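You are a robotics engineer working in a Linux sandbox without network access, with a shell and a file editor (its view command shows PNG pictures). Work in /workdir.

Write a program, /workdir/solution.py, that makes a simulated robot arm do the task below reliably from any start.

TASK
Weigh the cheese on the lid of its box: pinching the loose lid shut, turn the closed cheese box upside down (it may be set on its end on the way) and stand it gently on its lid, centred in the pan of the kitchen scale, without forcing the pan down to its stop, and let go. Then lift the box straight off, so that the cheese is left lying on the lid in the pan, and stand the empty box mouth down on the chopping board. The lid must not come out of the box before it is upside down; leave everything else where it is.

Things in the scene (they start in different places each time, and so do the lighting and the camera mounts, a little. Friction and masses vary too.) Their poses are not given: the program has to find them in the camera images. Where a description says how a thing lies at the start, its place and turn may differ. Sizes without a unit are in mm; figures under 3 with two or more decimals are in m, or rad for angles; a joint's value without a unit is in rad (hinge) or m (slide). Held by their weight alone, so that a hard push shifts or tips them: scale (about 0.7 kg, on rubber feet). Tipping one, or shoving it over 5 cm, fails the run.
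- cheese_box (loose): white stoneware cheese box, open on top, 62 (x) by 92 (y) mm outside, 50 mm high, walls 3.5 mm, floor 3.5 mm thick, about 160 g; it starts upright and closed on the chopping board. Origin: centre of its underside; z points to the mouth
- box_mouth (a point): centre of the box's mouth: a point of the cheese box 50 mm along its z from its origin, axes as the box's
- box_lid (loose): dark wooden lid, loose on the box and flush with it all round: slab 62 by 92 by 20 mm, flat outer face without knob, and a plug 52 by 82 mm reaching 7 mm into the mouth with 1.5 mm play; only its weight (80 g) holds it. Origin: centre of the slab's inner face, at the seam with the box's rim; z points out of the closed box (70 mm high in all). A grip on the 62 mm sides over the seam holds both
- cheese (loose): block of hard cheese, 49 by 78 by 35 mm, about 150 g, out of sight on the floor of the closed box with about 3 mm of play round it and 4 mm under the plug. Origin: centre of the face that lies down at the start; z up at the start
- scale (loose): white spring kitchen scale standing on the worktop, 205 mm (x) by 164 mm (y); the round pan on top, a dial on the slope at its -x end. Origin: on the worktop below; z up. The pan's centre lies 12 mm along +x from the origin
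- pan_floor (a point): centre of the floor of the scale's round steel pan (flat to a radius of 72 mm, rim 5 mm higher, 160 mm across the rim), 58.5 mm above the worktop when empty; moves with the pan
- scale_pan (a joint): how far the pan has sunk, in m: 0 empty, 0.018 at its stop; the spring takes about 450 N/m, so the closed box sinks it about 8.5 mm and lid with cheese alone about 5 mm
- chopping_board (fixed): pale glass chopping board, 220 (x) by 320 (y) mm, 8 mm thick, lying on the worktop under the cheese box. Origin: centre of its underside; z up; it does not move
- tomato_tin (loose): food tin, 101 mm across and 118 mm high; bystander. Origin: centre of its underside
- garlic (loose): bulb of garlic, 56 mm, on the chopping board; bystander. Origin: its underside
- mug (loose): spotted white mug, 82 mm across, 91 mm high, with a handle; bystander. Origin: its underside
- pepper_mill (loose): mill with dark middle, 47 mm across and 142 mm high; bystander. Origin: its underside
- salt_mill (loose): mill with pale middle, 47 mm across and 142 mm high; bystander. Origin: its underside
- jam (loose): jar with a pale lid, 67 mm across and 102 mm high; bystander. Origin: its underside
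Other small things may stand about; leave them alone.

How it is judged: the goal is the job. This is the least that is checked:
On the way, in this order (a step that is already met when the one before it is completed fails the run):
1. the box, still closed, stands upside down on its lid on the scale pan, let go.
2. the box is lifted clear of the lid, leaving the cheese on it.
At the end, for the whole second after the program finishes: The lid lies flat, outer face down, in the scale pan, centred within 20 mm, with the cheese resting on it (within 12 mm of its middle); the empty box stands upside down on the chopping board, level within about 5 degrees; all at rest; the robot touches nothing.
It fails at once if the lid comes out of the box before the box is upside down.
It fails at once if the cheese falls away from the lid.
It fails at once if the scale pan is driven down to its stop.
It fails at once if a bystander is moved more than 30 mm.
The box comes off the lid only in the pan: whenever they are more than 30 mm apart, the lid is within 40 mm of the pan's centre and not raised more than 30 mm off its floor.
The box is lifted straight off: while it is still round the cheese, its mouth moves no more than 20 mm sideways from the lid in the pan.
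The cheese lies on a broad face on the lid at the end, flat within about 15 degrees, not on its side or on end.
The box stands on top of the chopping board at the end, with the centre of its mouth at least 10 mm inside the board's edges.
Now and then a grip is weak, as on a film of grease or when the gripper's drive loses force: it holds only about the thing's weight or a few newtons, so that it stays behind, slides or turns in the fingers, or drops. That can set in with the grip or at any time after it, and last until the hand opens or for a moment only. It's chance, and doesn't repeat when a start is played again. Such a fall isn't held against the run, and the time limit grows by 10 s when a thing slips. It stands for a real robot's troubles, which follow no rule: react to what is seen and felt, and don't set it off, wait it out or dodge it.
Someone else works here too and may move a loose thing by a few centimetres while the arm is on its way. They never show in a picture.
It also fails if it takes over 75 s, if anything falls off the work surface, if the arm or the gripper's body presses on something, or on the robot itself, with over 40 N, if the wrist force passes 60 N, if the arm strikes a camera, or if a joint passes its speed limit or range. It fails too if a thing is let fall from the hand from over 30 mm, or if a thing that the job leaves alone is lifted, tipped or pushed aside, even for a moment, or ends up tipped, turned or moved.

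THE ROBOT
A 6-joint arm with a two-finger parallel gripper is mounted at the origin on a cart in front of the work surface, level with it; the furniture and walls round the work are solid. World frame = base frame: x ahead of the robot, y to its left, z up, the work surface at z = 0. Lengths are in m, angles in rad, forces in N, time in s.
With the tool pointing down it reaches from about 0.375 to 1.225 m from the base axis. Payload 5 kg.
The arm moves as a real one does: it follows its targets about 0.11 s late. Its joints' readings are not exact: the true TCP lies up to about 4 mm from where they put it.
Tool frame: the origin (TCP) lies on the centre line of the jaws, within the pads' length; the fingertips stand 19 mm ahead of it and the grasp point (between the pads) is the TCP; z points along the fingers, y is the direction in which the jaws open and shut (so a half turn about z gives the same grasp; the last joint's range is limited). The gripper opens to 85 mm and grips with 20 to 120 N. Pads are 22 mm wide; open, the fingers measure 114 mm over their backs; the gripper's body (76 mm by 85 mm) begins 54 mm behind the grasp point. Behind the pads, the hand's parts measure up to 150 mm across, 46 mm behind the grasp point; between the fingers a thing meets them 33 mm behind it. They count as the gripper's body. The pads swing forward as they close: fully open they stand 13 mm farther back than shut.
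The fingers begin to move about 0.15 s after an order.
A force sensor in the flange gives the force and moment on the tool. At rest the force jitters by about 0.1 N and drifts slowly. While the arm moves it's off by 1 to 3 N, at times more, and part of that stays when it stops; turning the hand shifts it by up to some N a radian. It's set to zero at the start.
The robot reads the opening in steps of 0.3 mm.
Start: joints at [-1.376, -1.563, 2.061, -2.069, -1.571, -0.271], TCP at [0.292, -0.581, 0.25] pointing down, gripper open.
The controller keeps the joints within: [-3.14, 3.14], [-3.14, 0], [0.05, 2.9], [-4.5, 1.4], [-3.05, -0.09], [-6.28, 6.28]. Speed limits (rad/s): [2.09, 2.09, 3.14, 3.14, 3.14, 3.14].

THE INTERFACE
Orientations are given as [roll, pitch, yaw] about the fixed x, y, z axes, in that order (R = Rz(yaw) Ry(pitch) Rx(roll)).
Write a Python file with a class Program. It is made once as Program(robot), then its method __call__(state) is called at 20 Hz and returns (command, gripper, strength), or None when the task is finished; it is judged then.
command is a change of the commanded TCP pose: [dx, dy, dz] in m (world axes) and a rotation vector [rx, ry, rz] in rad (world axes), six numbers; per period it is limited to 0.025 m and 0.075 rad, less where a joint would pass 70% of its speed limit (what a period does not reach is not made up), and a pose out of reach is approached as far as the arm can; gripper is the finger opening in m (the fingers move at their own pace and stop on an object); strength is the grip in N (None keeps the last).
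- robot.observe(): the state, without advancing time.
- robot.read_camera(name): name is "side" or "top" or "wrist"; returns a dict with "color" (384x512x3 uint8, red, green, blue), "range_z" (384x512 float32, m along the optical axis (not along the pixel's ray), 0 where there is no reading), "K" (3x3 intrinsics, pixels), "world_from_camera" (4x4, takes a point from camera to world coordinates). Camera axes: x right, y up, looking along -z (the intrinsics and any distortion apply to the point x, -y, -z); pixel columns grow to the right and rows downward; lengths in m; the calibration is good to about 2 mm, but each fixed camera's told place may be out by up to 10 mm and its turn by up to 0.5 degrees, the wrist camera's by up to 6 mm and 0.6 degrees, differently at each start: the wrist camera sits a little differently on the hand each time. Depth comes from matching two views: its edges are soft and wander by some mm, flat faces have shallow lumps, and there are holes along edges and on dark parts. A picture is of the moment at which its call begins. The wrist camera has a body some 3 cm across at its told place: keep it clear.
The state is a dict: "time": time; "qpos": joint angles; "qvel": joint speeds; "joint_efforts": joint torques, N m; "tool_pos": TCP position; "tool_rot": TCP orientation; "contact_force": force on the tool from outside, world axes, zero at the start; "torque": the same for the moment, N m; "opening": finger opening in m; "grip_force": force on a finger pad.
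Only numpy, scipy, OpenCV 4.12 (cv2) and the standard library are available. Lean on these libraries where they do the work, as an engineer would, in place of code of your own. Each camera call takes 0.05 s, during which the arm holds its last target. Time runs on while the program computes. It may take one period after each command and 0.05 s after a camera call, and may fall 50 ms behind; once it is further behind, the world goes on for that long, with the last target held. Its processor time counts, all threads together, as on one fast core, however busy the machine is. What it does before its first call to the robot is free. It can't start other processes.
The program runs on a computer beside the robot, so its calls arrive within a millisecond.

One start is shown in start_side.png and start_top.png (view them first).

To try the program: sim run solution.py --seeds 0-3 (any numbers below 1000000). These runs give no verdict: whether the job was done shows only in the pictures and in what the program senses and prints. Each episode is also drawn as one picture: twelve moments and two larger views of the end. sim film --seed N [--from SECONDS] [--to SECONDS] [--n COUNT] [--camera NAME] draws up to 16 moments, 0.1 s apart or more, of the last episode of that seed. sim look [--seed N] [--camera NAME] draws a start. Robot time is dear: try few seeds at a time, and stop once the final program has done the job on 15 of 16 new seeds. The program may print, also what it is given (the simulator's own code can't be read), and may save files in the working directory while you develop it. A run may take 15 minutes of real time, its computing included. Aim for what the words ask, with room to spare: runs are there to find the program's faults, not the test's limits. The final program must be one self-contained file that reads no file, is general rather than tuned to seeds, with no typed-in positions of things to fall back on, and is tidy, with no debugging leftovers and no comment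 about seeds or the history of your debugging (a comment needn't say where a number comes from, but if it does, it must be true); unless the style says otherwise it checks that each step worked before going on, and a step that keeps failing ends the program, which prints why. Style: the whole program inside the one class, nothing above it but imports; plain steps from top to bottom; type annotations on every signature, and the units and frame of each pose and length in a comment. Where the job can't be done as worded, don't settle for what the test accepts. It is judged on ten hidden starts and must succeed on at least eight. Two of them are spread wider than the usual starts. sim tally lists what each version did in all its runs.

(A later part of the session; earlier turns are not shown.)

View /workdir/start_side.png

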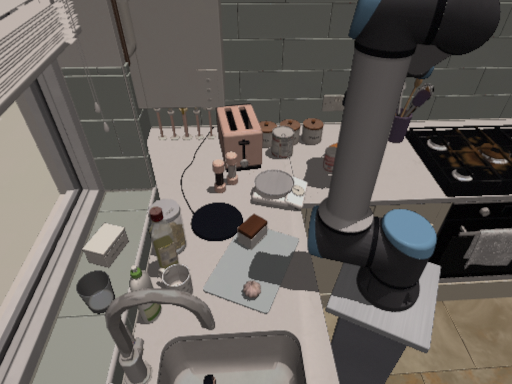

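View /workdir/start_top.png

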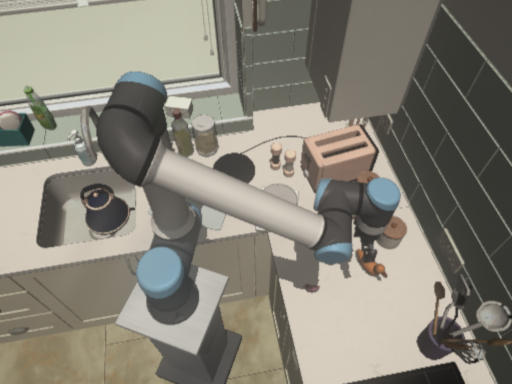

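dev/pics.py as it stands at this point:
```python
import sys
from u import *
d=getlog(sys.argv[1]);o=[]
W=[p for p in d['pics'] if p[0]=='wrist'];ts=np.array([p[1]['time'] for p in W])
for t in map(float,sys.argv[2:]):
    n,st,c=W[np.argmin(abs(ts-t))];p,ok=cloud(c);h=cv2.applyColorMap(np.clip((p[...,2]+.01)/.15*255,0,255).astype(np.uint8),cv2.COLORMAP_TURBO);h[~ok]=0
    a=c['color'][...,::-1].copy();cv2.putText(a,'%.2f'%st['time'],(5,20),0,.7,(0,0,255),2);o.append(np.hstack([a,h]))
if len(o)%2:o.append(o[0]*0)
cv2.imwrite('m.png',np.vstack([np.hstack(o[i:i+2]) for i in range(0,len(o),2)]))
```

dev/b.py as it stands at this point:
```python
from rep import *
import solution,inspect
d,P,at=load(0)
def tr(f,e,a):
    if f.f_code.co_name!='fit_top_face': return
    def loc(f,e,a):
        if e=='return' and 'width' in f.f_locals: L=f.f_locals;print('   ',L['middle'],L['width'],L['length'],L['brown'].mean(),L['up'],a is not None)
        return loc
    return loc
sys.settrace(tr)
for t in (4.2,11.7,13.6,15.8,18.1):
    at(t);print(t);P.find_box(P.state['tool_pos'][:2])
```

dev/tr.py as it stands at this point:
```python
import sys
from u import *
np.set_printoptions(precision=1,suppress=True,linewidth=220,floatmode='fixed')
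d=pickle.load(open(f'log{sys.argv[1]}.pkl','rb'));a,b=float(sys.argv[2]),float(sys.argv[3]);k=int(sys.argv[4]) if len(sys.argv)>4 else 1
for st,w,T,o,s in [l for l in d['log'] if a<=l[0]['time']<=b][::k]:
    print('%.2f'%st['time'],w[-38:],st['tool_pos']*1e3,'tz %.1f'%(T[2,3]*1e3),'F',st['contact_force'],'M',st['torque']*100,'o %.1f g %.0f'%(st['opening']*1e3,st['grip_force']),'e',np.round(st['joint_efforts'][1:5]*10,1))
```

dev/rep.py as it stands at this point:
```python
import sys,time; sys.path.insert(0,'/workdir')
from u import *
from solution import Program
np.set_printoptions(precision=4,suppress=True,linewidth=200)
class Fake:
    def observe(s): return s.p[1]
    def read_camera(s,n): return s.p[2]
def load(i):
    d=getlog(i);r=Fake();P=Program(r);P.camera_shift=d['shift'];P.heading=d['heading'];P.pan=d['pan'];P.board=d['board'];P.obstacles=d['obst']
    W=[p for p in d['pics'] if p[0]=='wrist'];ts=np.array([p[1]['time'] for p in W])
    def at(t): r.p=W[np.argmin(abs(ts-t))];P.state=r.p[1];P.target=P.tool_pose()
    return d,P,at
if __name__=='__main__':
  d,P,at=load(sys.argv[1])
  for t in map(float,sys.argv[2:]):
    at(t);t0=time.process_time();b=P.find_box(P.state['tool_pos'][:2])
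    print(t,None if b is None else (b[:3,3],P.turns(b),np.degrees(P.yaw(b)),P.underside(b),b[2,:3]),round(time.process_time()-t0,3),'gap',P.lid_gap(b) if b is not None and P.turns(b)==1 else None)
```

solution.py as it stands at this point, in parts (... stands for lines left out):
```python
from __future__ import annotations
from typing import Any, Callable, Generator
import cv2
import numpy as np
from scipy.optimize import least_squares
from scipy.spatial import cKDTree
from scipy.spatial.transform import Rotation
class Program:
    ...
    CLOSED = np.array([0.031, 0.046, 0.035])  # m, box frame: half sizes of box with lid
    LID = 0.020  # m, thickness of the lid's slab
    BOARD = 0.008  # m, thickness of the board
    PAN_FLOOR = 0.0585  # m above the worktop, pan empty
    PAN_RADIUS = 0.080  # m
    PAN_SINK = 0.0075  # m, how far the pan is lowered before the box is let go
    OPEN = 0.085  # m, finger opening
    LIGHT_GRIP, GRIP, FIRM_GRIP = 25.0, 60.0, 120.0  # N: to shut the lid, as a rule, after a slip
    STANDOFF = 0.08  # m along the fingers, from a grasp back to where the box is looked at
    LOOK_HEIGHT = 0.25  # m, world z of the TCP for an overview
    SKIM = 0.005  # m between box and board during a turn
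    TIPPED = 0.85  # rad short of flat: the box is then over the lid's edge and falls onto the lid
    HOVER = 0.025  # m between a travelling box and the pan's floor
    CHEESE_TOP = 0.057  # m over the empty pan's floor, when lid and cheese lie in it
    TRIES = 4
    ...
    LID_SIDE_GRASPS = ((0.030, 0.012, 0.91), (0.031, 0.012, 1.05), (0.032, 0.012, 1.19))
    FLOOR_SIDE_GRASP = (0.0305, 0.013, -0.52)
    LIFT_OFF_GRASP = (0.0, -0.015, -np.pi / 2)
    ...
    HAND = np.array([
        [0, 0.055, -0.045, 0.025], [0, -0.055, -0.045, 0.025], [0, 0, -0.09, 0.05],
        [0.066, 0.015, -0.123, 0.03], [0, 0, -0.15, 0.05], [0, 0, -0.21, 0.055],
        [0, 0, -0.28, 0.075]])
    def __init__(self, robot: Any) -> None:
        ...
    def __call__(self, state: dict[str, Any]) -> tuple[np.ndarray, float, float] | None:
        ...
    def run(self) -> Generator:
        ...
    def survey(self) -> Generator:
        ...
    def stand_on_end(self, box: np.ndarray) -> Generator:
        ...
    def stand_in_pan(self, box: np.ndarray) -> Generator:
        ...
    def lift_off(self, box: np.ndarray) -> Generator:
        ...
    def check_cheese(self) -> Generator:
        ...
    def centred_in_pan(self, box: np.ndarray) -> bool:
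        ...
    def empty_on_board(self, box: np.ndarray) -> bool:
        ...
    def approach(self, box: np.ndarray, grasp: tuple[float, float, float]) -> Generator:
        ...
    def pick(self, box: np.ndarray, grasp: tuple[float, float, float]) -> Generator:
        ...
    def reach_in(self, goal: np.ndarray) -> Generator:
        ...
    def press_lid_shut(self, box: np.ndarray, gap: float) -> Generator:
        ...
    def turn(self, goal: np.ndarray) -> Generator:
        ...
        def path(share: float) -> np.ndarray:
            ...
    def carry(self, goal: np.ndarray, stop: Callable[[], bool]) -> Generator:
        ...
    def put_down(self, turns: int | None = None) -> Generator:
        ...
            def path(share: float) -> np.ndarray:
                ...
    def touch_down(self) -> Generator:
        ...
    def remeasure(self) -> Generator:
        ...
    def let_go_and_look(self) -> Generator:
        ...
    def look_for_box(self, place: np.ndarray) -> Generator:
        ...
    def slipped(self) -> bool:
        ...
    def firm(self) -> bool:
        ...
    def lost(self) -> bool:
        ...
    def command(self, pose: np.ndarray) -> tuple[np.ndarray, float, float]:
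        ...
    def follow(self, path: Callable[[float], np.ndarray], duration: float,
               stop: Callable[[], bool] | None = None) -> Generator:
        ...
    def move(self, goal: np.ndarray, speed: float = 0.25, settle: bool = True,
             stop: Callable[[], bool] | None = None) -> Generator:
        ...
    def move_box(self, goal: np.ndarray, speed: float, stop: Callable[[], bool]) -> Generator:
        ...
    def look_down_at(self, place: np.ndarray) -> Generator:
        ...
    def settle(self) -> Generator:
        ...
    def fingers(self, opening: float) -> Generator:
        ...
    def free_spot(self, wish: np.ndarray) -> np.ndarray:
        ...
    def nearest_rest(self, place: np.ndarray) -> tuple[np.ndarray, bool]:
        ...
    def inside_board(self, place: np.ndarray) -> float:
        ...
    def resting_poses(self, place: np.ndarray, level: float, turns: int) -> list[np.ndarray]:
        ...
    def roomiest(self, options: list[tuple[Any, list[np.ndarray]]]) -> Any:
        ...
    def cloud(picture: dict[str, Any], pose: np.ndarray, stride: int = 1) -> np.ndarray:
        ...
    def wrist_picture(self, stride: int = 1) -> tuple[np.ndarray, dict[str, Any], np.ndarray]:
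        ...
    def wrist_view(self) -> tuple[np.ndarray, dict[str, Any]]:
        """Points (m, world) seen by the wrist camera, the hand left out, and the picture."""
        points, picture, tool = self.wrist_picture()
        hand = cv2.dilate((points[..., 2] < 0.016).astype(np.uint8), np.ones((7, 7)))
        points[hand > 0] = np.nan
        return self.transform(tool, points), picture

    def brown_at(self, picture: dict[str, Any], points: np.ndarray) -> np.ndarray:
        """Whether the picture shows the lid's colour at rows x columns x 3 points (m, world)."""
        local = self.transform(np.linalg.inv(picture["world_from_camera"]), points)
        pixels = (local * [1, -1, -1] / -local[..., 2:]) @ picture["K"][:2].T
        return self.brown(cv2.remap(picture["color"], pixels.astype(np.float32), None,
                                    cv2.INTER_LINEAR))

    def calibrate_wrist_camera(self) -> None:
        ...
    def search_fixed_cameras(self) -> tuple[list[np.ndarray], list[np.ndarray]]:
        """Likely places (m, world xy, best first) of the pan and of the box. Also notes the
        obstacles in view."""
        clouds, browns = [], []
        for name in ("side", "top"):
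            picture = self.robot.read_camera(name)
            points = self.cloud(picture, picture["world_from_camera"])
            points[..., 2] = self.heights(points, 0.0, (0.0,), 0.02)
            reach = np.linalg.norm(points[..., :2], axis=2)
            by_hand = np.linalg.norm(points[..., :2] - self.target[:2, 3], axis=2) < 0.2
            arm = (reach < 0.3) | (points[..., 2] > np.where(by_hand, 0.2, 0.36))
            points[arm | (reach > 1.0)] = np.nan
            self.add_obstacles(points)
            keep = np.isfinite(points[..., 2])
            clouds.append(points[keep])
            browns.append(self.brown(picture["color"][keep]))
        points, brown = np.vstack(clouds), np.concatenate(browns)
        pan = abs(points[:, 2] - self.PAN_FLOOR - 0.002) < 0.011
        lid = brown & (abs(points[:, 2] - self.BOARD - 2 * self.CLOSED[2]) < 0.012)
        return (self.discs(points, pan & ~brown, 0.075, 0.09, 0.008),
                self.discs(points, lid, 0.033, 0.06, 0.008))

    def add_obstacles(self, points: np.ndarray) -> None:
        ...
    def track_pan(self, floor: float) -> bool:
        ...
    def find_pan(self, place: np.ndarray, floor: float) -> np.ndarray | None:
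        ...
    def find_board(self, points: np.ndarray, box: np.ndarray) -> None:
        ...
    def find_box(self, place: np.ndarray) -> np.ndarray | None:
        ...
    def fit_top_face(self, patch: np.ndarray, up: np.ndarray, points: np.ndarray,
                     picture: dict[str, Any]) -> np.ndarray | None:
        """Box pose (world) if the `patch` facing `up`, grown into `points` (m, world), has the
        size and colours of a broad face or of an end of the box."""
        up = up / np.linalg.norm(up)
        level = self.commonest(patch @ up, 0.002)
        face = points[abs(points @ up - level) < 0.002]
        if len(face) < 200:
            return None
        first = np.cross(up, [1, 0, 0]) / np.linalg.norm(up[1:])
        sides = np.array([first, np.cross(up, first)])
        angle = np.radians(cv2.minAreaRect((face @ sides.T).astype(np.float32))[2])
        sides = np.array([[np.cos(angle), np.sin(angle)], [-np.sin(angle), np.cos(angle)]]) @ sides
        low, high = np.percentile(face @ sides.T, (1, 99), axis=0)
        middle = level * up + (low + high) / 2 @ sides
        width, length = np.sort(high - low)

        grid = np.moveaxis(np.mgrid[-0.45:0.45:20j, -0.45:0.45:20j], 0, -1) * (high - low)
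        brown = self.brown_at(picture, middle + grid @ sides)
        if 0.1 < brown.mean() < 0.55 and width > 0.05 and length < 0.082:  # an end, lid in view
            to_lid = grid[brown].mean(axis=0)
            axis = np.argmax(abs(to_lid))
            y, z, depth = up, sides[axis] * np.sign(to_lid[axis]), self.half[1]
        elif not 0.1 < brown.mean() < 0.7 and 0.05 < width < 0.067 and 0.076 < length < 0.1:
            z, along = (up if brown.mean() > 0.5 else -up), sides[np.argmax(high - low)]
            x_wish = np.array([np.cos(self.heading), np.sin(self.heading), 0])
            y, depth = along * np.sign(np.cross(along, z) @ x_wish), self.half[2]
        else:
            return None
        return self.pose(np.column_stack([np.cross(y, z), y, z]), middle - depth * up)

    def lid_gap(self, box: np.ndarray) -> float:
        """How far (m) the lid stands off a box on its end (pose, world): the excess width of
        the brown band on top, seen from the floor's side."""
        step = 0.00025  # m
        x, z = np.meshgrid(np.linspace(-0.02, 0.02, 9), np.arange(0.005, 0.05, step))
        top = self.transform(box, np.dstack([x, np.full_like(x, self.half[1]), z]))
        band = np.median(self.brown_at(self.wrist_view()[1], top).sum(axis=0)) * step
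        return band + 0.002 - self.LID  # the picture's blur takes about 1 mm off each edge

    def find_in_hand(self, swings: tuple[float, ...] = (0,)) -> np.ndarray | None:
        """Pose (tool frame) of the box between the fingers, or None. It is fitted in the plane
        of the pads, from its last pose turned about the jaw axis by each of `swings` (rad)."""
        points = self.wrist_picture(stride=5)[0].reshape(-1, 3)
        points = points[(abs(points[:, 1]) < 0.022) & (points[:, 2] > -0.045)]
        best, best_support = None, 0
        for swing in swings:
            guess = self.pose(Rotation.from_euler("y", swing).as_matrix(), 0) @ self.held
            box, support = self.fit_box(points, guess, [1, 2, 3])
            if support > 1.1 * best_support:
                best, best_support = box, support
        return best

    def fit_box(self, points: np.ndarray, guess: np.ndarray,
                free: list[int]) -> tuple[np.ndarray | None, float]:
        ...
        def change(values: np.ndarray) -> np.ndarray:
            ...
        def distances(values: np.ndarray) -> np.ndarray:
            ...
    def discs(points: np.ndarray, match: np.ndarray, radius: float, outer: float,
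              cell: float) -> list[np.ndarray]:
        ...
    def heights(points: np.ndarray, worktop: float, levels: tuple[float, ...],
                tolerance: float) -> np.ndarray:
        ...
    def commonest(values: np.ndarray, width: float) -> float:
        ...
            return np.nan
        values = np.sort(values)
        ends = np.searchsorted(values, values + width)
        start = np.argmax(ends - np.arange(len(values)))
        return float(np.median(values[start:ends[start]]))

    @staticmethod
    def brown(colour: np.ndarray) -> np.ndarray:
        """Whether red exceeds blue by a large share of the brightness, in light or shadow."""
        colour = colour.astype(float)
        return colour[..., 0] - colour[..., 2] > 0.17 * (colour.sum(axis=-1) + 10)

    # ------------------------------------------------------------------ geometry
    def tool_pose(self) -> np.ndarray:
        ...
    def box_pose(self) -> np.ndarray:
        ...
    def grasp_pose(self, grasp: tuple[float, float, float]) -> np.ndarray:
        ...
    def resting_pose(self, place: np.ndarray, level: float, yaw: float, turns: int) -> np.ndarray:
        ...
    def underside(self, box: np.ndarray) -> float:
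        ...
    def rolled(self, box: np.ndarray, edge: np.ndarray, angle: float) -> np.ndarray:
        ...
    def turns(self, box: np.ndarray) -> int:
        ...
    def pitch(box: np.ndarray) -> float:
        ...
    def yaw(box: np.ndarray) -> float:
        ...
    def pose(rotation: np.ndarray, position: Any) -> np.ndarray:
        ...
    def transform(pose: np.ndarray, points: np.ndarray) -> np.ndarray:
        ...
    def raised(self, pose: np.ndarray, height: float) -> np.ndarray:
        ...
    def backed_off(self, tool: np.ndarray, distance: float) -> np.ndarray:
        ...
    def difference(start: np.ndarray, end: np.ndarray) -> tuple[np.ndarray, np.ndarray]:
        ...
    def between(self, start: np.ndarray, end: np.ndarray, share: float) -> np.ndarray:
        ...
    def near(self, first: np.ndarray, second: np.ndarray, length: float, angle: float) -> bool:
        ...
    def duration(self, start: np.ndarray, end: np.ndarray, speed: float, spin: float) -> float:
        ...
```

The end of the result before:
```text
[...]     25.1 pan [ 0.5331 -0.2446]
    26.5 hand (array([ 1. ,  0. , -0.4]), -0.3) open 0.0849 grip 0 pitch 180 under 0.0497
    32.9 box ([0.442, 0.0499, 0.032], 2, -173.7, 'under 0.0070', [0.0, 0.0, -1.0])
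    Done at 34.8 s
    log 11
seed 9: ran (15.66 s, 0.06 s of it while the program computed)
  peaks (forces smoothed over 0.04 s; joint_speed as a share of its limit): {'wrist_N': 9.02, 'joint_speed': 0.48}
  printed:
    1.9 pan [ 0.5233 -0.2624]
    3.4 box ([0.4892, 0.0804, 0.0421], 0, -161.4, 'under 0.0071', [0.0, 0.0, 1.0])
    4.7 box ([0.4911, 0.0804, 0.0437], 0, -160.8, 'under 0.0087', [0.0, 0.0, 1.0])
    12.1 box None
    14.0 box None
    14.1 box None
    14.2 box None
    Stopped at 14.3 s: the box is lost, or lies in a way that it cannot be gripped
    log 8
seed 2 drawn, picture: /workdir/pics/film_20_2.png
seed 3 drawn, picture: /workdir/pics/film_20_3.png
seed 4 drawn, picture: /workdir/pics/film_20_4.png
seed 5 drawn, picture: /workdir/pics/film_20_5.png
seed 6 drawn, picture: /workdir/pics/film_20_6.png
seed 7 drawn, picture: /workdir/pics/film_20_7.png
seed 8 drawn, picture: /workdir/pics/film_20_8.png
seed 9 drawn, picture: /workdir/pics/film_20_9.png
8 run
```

```bash
cd /workdir/dev; python3 pics.py 8 4.7 12.1 14.0; sed -i 's/load(0)/load(8)/; s/for t in (.*):/for t in (12.1,14.0):/' b.py; python3 b.py; cp m.png m2.png; python3 pics.py 5 12.3 14.3; python3 tr.py 6 18.2 18.8
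```

View /workdir/dev/m2.png

View /workdir/dev/m.png

```text
12.1
    [ 0.5405 -0.2928  0.0599] 0.1462134640196064 0.20969771340228427 0.0 [0.0072 0.0061 1.    ] False
    [ 0.4753 -0.2329  0.0496] 0.11048277378135793 0.13017006164771233 0.0 [-0.1983  0.0802  0.9769] False
    [0.4539 0.0209 0.0996] 0.05710562961779003 0.06733819903380459 0.07 [0.0065 0.0203 0.9998] False
14.0
    [0.4539 0.0185 0.0995] 0.05670400430740219 0.06532029081743951 0.0 [ 0.0171 -0.0049  0.9998] False
18.20 tand_in_pan/carry/move_box/move/follow [ 484.7 -207.6  159.1] tz 159.1 F [ 1.9 -2.4 -0.6] M [-117.2  -30.0  -25.4] o 61.2 g 66 e [-286.9 -418.5  -25.4    2.2]
18.25 tand_in_pan/carry/move_box/move/follow [ 485.7 -221.3  158.9] tz 159.1 F [ 1.0 -2.0 -4.4] M [-135.8  -20.8  -22.6] o 61.2 g 66 e [-368.4 -438.5  -34.9    4.5]
18.35 tand_in_pan/carry/move_box/move/follow [ 488.3 -248.2  159.0] tz 159.0 F [ 1.7 -0.4 -1.7] M [-112.3  -29.0  -25.3] o 61.2 g 66 e [-314.9 -432.3  -25.6    1.4]
18.40 tand_in_pan/carry/move_box/move/follow [ 489.2 -260.8  158.9] tz 159.0 F [ 1.3 -4.1 -2.5] M [-152.5  -22.9  -20.3] o 61.2 g 66 e [-474.6 -409.8  -33.8    6.3]
18.50 tand_in_pan/carry/move_box/move/follow [ 491.4 -283.5  159.0] tz 159.0 F [ 3.6 -3.7 -2.6] M [-125.7  -29.1  -25.1] o 61.2 g 69 e [-391.9 -423.3  -25.6    2.7]
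18.55 tand_in_pan/carry/move_box/move/follow [ 492.1 -293.5  158.9] tz 159.0 F [ 3.5 -3.6 -4.9] M [-156.2  -22.8  -19.4] o 61.2 g 69 e [-522.3 -400.3  -32.4    6.4]
18.65 tand_in_pan/carry/move_box/move/follow [ 493.8 -310.9  159.0] tz 159.0 F [ 1.9 -3.7 -2.9] M [-141.4  -28.7  -22.8] o 61.2 g 69 e [-475.3 -398.0  -25.6    4.4]
18.70 tand_in_pan/carry/move_box/move/follow [ 494.3 -317.8  158.8] tz 159.0 F [ 2.8 -3.3 -3.4] M [-162.3  -26.8  -22.4] o 61.2 g 69 e [-568.1 -384.9  -30.5    6.7]
18.80 tand_in_pan/carry/move_box/move/follow [ 495.3 -328.7  158.9] tz 159.0 F [ 2.1 -4.3 -2.7] M [-163.1  -29.0  -24.0] o 61.2 g 69 e [-569.3 -371.3  -26.1    6.4]
```

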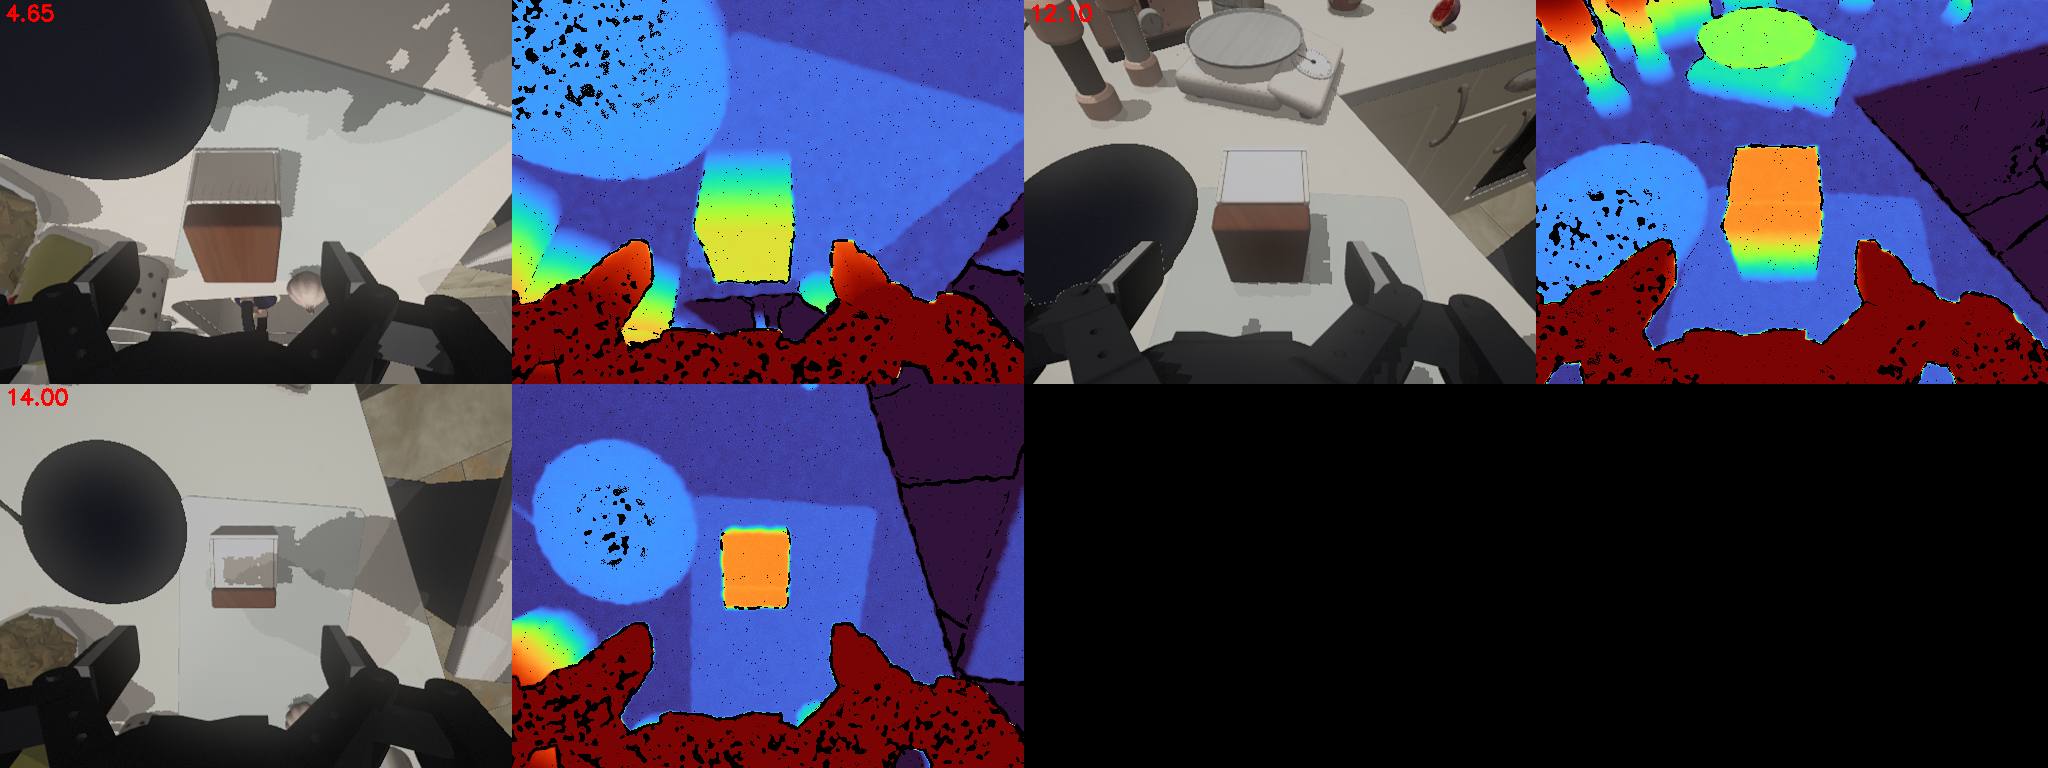

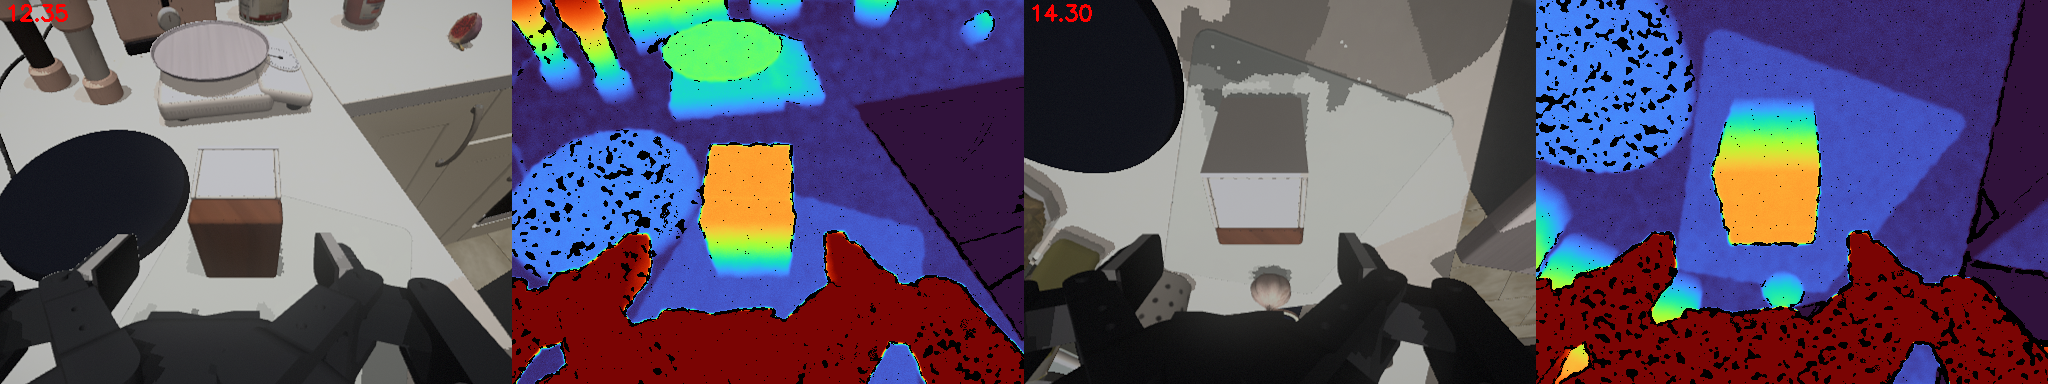

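```bash
cd /workdir/dev; cat > col.py <<'E'
from rep import *
def samp(pic,pts):
    l=Program.transform(np.linalg.inv(pic['world_from_camera']),pts);px=(l*[1,-1,-1]/-l[...,2:])@pic['K'][:2].T
    return cv2.remap(pic['color'],px.astype(np.float32),None,cv2.INTER_LINEAR).reshape(-1,3).astype(float)
f=lambda c:'%s rb %.3f rg %.3f'%(np.median(c,0).astype(int),np.median((c[:,0]-c[:,2])/(c.sum(1)+10)),np.median((c[:,0]-c[:,1])/(c.sum(1)+10)))
for i in range(2,12):
  d,P,at=load(i);P.brown=lambda c:(c[...,0].astype(float)-c[...,2])>0.085*(c.sum(-1)+10.)
  big=[]
  L=d['log']
  for a,b in zip(L,L[1:]):
    if a[1].endswith('settle') and ('approach' in a[1] or 'let_go' in a[1] or 'survey' in a[1] or 'look_down' in a[1]) and a[1]!=b[1]: big.append(b[0]['time'])
  for t in big[1:]:
    at(t);b=P.find_box(P.state['tool_pos'][:2])
    if b is None: continue
    pic=P.wrist_view()[1];k=P.turns(b);g=np.mgrid[-1:1:9j,-1:1:9j]
    all_=f(pic['color'][:230:8,::8].reshape(-1,3).astype(float))
    if k==1:
      print(i,t,'end  lid',f(samp(pic,P.transform(b,np.dstack([g[0]*.02,g[0]*0+.046,.025+g[1]*.006])))),'| white',f(samp(pic,P.transform(b,np.dstack([g[0]*.02,g[0]*0+.046,-.01+g[1]*.015])))),'| all',all_)
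    else: print(i,t,'top',k,f(samp(pic,P.transform(b,np.dstack([g[0]*.02,g[1]*.035,g[0]*0+(.035 if k==0 else -.035)])))),'| all',all_)
  for n,st,c in d['pics']:
    if n=='side':
      at(3.4);b=P.find_box(P.state['tool_pos'][:2]);p,ok=cloud(c);k=ok&(np.linalg.norm(p[...,:2]-b[:2,3],axis=2)<.04)&(p[...,2]>.065);print(i,'side',k.sum(),f(c['color'][k].astype(float)))
E
python3 col.py
```

```text
2 3.1 top 0 [92 59 40] rb 0.259 rg 0.163 | all [95 92 89] rb 0.017 rg 0.007
2 11.55 end  lid [84 53 36] rb 0.261 rg 0.168 | white [183 180 170] rb 0.026 rg 0.006 | all [145 138 131] rb 0.024 rg 0.010
2 22.45 top 2 [161 158 148] rb 0.027 rg 0.006 | all [101  96  89] rb 0.027 rg 0.011
2 31.7 top 2 [110 107 100] rb 0.028 rg 0.006 | all [99 96 92] rb 0.020 rg 0.007
2 side 77 [72 45 30] rb 0.267 rg 0.174
3 3.0 top 0 [97 63 45] rb 0.220 rg 0.143 | all [161 145 119] rb 0.042 rg 0.019
3 11.5 end  lid [96 64 46] rb 0.232 rg 0.150 | white [209 198 183] rb 0.043 rg 0.018 | all [152 137 118] rb 0.044 rg 0.020
3 23.05 top 2 [192 180 166] rb 0.047 rg 0.020 | all [113 101  90] rb 0.049 rg 0.022
3 32.75 top 2 [194 183 168] rb 0.049 rg 0.021 | all [165 161 150] rb 0.045 rg 0.020
3 side 239 [79 48 31] rb 0.283 rg 0.188
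4 3.35 top 0 [53 35 24] rb 0.238 rg 0.156 | all [121 112 100] rb 0.023 rg 0.008
4 4.65 top 0 [100  63  44] rb 0.263 rg 0.170 | all [142 130 108] rb 0.026 rg 0.011
4 12.45 end  lid [107  69  47] rb 0.259 rg 0.168 | white [203 195 184] rb 0.032 rg 0.014 | all [162 154 151] rb 0.027 rg 0.011
4 14.4 end  lid [96 60 41] rb 0.266 rg 0.173 | white [189 181 170] rb 0.035 rg 0.015 | all [82 79 74] rb 0.015 rg 0.008
4 23.6 top 2 [186 179 168] rb 0.035 rg 0.013 | all [142 130 120] rb 0.032 rg 0.015
4 25.15 top 2 [100  95  87] rb 0.044 rg 0.017 | all [189 183 175] rb 0.026 rg 0.011
4 33.05 top 2 [106 101  93] rb 0.042 rg 0.019 | all [108 103  95] rb 0.024 rg 0.008
4 side 327 [86 52 36] rb 0.269 rg 0.183
5 3.4 top 0 [109  72  54] rb 0.202 rg 0.139 | all [147 139 125] rb 0.000 rg 0.000
5 4.7 top 0 [118  77  57] rb 0.232 rg 0.154 | all [187 181 173] rb 0.007 rg -0.002
5 12.35 end  lid [113  76  58] rb 0.212 rg 0.146 | white [190 191 195] rb -0.009 rg -0.002 | all [170 162 163] rb 0.005 rg 0.000
5 14.3 end  lid [105  74  60] rb 0.181 rg 0.126 | white [178 179 182] rb -0.007 rg -0.002 | all [100  96  90] rb 0.008 rg 0.000
5 23.8 top 2 [176 176 179] rb -0.006 rg -0.002 | all [107  99  91] rb 0.025 rg 0.010
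5 25.4 top 2 [118 113 107] rb 0.029 rg 0.014 | all [166 166 161] rb 0.006 rg 0.002
5 33.4 top 2 [133 128 122] rb 0.028 rg 0.013 | all [133 128 121] rb -0.002 rg -0.002
5 side 216 [93 63 51] rb 0.190 rg 0.136
6 3.35 top 0 [79 50 33] rb 0.270 rg 0.171 | all [158 150 139] rb 0.008 rg 0.000
6 4.65 top 0 [116  73  47] rb 0.275 rg 0.173 | all [143 134 124] rb 0.018 rg 0.000
6 12.25 end  lid [114  71  47] rb 0.277 rg 0.174 | white [206 209 214] rb -0.013 rg -0.005 | all [180 172 162] rb 0.008 rg -0.003
6 14.2 end  lid [111  69  45] rb 0.278 rg 0.176 | white [204 206 211] rb -0.013 rg -0.003 | all [128 126 117] rb 0.018 rg 0.000
6 24.3 top 2 [194 197 202] rb -0.012 rg -0.003 | all [96 88 79] rb 0.038 rg 0.010
6 25.9 top 2 [144 136 124] rb 0.049 rg 0.019 | all [171 171 164] rb 0.009 rg -0.002
6 34.35 top 2 [200 201 202] rb -0.003 rg -0.002 | all [156 149 137] rb 0.005 rg -0.003
6 side 297 [99 58 38] rb 0.298 rg 0.199
7 3.35 top 0 [101  62  41] rb 0.278 rg 0.181 | all [134 120  99] rb 0.028 rg 0.012
7 4.65 top 0 [94 58 38] rb 0.277 rg 0.180 | all [167 168 161] rb 0.010 rg 0.000
7 12.0 end  lid [102  63  43] rb 0.272 rg 0.177 | white [217 210 198] rb 0.030 rg 0.011 | all [153 143 126] rb 0.028 rg 0.012
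7 13.95 end  lid [80 48 31] rb 0.289 rg 0.188 | white [187 180 169] rb 0.033 rg 0.013 | all [144 145 140] rb 0.009 rg 0.000
7 23.5 top 2 [172 165 154] rb 0.036 rg 0.014 | all [126 118 109] rb 0.036 rg 0.016
7 25.05 top 2 [183 183 185] rb -0.004 rg 0.000 | all [137 128 118] rb 0.032 rg 0.015
7 32.85 top 2 [176 176 178] rb -0.004 rg 0.000 | all [117 105  86] rb 0.009 rg 0.000
7 side 250 [75 45 31] rb 0.277 rg 0.187
8 3.4 top 0 [106  73  58] rb 0.198 rg 0.136 | all [125 123 115] rb 0.016 rg 0.002
8 4.65 top 0 [117  79  61] rb 0.209 rg 0.140 | all [120 116 110] rb 0.007 rg -0.002
8 12.1 end  lid [106  77  65] rb 0.161 rg 0.114 | white [188 187 189] rb -0.002 rg 0.002 | all [147 140 129] rb 0.024 rg 0.008
8 14.3 end  lid [106  81  70] rb 0.134 rg 0.094 | white [156 149 141] rb 0.031 rg 0.014 | all [136 129 122] rb 0.017 rg 0.002
8 side 92 [110  75  63] rb 0.181 rg 0.134
9 3.4 top 0 [96 61 39] rb 0.273 rg 0.169 | all [123 119 113] rb 0.000 rg 0.000
9 4.6 top 0 [98 63 41] rb 0.269 rg 0.166 | all [160 162 157] rb 0.000 rg -0.007
9 12.2 end  lid [90 57 36] rb 0.276 rg 0.168 | white [173 172 173] rb 0.000 rg 0.002 | all [137 130 126] rb 0.008 rg 0.002
9 14.15 end  lid [79 49 31] rb 0.284 rg 0.176 | white [161 160 160] rb 0.000 rg 0.002 | all [95 92 89] rb 0.000 rg 0.000
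9 23.65 top 2 [161 161 161] rb 0.000 rg 0.002 | all [101  93  88] rb 0.018 rg 0.011
9 25.25 top 2 [118 113 108] rb 0.029 rg 0.015 | all [142 141 142] rb 0.000 rg 0.002
9 33.3 top 2 [136 131 125] rb 0.027 rg 0.013 | all [144 144 143] rb 0.000 rg 0.000
9 side 266 [80 49 33] rb 0.274 rg 0.182
10 3.55 top 0 [52 30 19] rb 0.292 rg 0.193 | all [122 114 102] rb 0.019 rg 0.007
10 4.75 top 0 [95 56 37] rb 0.293 rg 0.193 | all [143 137 131] rb 0.024 rg 0.011
10 12.25 end  lid [100  60  40] rb 0.287 rg 0.189 | white [186 185 181] rb 0.009 rg 0.004 | all [158 151 145] rb 0.024 rg 0.010
10 14.2 end  lid [90 53 34] rb 0.297 rg 0.196 | white [174 172 167] rb 0.011 rg 0.004 | all [77 73 70] rb 0.020 rg 0.010
10 23.8 top 2 [181 179 174] rb 0.011 rg 0.004 | all [82 73 67] rb 0.030 rg 0.014
10 25.4 top 2 [75 72 66] rb 0.037 rg 0.009 | all [168 163 156] rb 0.023 rg 0.008
10 33.35 top 2 [96 93 86] rb 0.035 rg 0.010 | all [161 158 151] rb 0.019 rg 0.006
10 side 307 [116  72  51] rb 0.261 rg 0.176
11 3.3 top 0 [109  63  42] rb 0.300 rg 0.205 | all [145 136 124] rb 0.023 rg 0.007
11 4.45 top 0 [116  67  45] rb 0.301 rg 0.204 | all [171 165 152] rb 0.033 rg 0.009
11 11.85 end  lid [115  66  43] rb 0.304 rg 0.206 | white [194 196 203] rb -0.015 rg -0.003 | all [151 144 129] rb 0.026 rg 0.000
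11 13.8 end  lid [96 54 34] rb 0.315 rg 0.216 | white [174 176 181] rb -0.011 rg -0.004 | all [147 142 129] rb 0.034 rg 0.009
11 23.5 top 2 [177 179 183] rb -0.009 rg -0.004 | all [119 103  89] rb 0.052 rg 0.021
11 25.05 top 2 [156 144 129] rb 0.063 rg 0.027 | all [157 145 130] rb 0.033 rg 0.019
11 32.85 top 2 [167 155 139] rb 0.059 rg 0.025 | all [134 124 114] rb 0.027 rg 0.008
11 side 315 [103  72  57] rb 0.190 rg 0.131
```

```bash
cd /workdir; python3 - <<'E'
s=open('solution.py').read()
def rep(a,b):
    global s
    assert a in s,a
    s=s.replace(a,b)
def block(a,b,new):
    global s
    i=s.index(a);j=s.index(b,i);s=s[:i]+new+s[j:]
block("    def brown(","    # ----",'''    def redness(colour: np.ndarray) -> np.ndarray:
        """Excess of red over green as a share of the brightness, which shadows barely change."""
        colour = colour.astype(float)
        return (colour[..., 0] - colour[..., 1]) / (colour.sum(axis=-1) + 10)

''')
rep("def brown_at(","def redness_at(")
rep('"""Whether the picture shows the lid\'s colour at rows','"""The picture\'s redness at rows')
rep('''        return self.brown(cv2.remap(picture["color"], pixels.astype(np.float32), None,
                                    cv2.INTER_LINEAR))''','''        return self.redness(cv2.remap(picture["color"], pixels.astype(np.float32), None,
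                                      cv2.INTER_LINEAR))''')
rep('self.brown(picture["color"][keep]))','self.redness(picture["color"][keep]) > self.BROWN)')
rep("pan & ~brown","pan")
rep("self.brown_at(picture, middle + grid @ sides)","self.redness_at(picture, middle + grid @ sides) > self.BROWN")
block("        band = np.median(","    def find_in_hand",'''        profile = np.median(self.redness_at(self.wrist_view()[1], top), axis=1)
        band = np.sum(profile > np.percentile(profile, (20, 80)).mean()) * step
        return band + 0.001 - self.LID  # the picture's blur narrows the band by about 1 mm

''')
rep("    TRIES = 4\n","    BROWN = 0.055  # redness that parts the lid (0.09 or more) from white things (0.03 or less)\n    TRIES = 4\n")
open('solution.py','w').write(s)
E
cd dev; for a in "0 13.6 15.8" "1 13 15.3 17.6" "2 13.4" "3 13.4" "4 14.4" "5 14.3" "6 14.2" "7 13.9" "8 12.1 14.0" "9 14.2" "10 14.2" "11 13.8"; do python3 rep.py $a | awk '{print $1,$2,$3,$4,$NF}'; done
cat > coarse.py <<'E'
from rep import *
for i in sys.argv[1:]:
  d,P,at=load(i);pan=P.pan.copy();at(0);P.robot.read_camera=lambda n:[p for p in d['pics'] if p[0]==n][0][2];P.obstacles=np.zeros((0,3))
  a,b=P.search_fixed_cameras();print(i,pan,np.array(a).round(2).tolist(),np.array(b).round(2).tolist())
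E
python3 coarse.py 2 3 4 5 6 7 8 9 10 11
```

```text
13.6 (array([0.4598, 0.0977, 0.0544]), -0.0012499999999999976
15.8 (array([0.4611, 0.0978, 0.0544]), -0.0009999999999999974
13.0 (array([0.4533, 0.0775, 0.0543]), 0.00375
15.3 (array([0.4535, 0.0776, 0.0543]), 0.002999999999999999
17.6 (array([0.4543, 0.0778, 0.0543]), 0.002999999999999999
13.4 (array([0.4509, 0.0193, 0.0544]), -0.0009999999999999974
13.4 (array([0.463 , 0.0546, -0.0012499999999999976
14.4 (array([0.4399, 0.025 , -0.0007500000000000007
14.3 (array([0.4606, 0.0245, 0.0545]), -0.0009999999999999974
14.2 (array([0.4618, 0.0445, 0.0549]), -0.0005000000000000004
13.9 (array([0.4337, 0.0798, 0.0545]), -0.0007500000000000007
12.1 (array([0.4541, 0.0196, 0.0535]), 0.0027500000000000024
14.0 (array([0.4551, 0.0195, 0.0533]), -0.0002500000000000002
14.2 (array([0.4433, 0.022 , -0.0007500000000000007
14.2 (array([0.4347, 0.0618, 0.0548]), -0.0009999999999999974
13.8 (array([0.4428, 0.0519, 0.0544]), -0.0007500000000000007
2 [ 0.5247 -0.2224] [[0.53, -0.23], [0.2, 0.41], [-0.05, 0.81]] [[0.48, 0.08], [0.76, 0.44], [0.47, 0.36]]
3 [ 0.4993 -0.2998] [[0.5, -0.31], [0.19, 0.42], [0.56, 0.7]] [[0.47, 0.06], [0.8, -0.27], [0.77, 0.44]]
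4 [ 0.4886 -0.1822] [[0.51, -0.22], [0.19, 0.43], [-0.07, -0.42]] [[0.44, 0.04], [0.77, 0.44], [0.34, -0.5]]
5 [ 0.5767 -0.2206] [[0.57, -0.23], [0.09, 0.57], [0.19, 0.41]] [[0.5, 0.03], [0.77, 0.44], [0.65, 0.37]]
6 [ 0.4979 -0.3525] [[0.5, -0.36], [0.18, 0.43], [-0.07, -0.4]] [[0.46, 0.05], [0.77, 0.45], [0.81, -0.27]]
7 [ 0.5042 -0.1999] [[0.5, -0.19], [0.19, 0.42], [-0.06, 0.81]] [[0.47, 0.05], [0.78, 0.45], [0.48, 0.37]]
8 [ 0.5233 -0.2624] [[0.54, -0.26], [0.2, 0.43], [0.14, 0.52]] [[0.5, 0.09], [0.48, 0.36], [0.79, -0.25]]
9 [ 0.5486 -0.2242] [[0.55, -0.23], [-0.06, 0.81], [-0.1, -0.42]] [[0.5, 0.05], [0.34, -0.5], [0.38, 0.56]]
10 [ 0.5671 -0.2134] [[0.58, -0.21], [0.2, 0.41], [-0.04, 0.8]] [[0.45, 0.11], [0.77, 0.45], [0.47, 0.36]]
11 [ 0.5331 -0.2446] [[0.53, -0.28], [0.19, 0.41], [-0.06, 0.8]] [[0.49, 0.05], [0.39, -0.54], [0.47, 0.32]]
```

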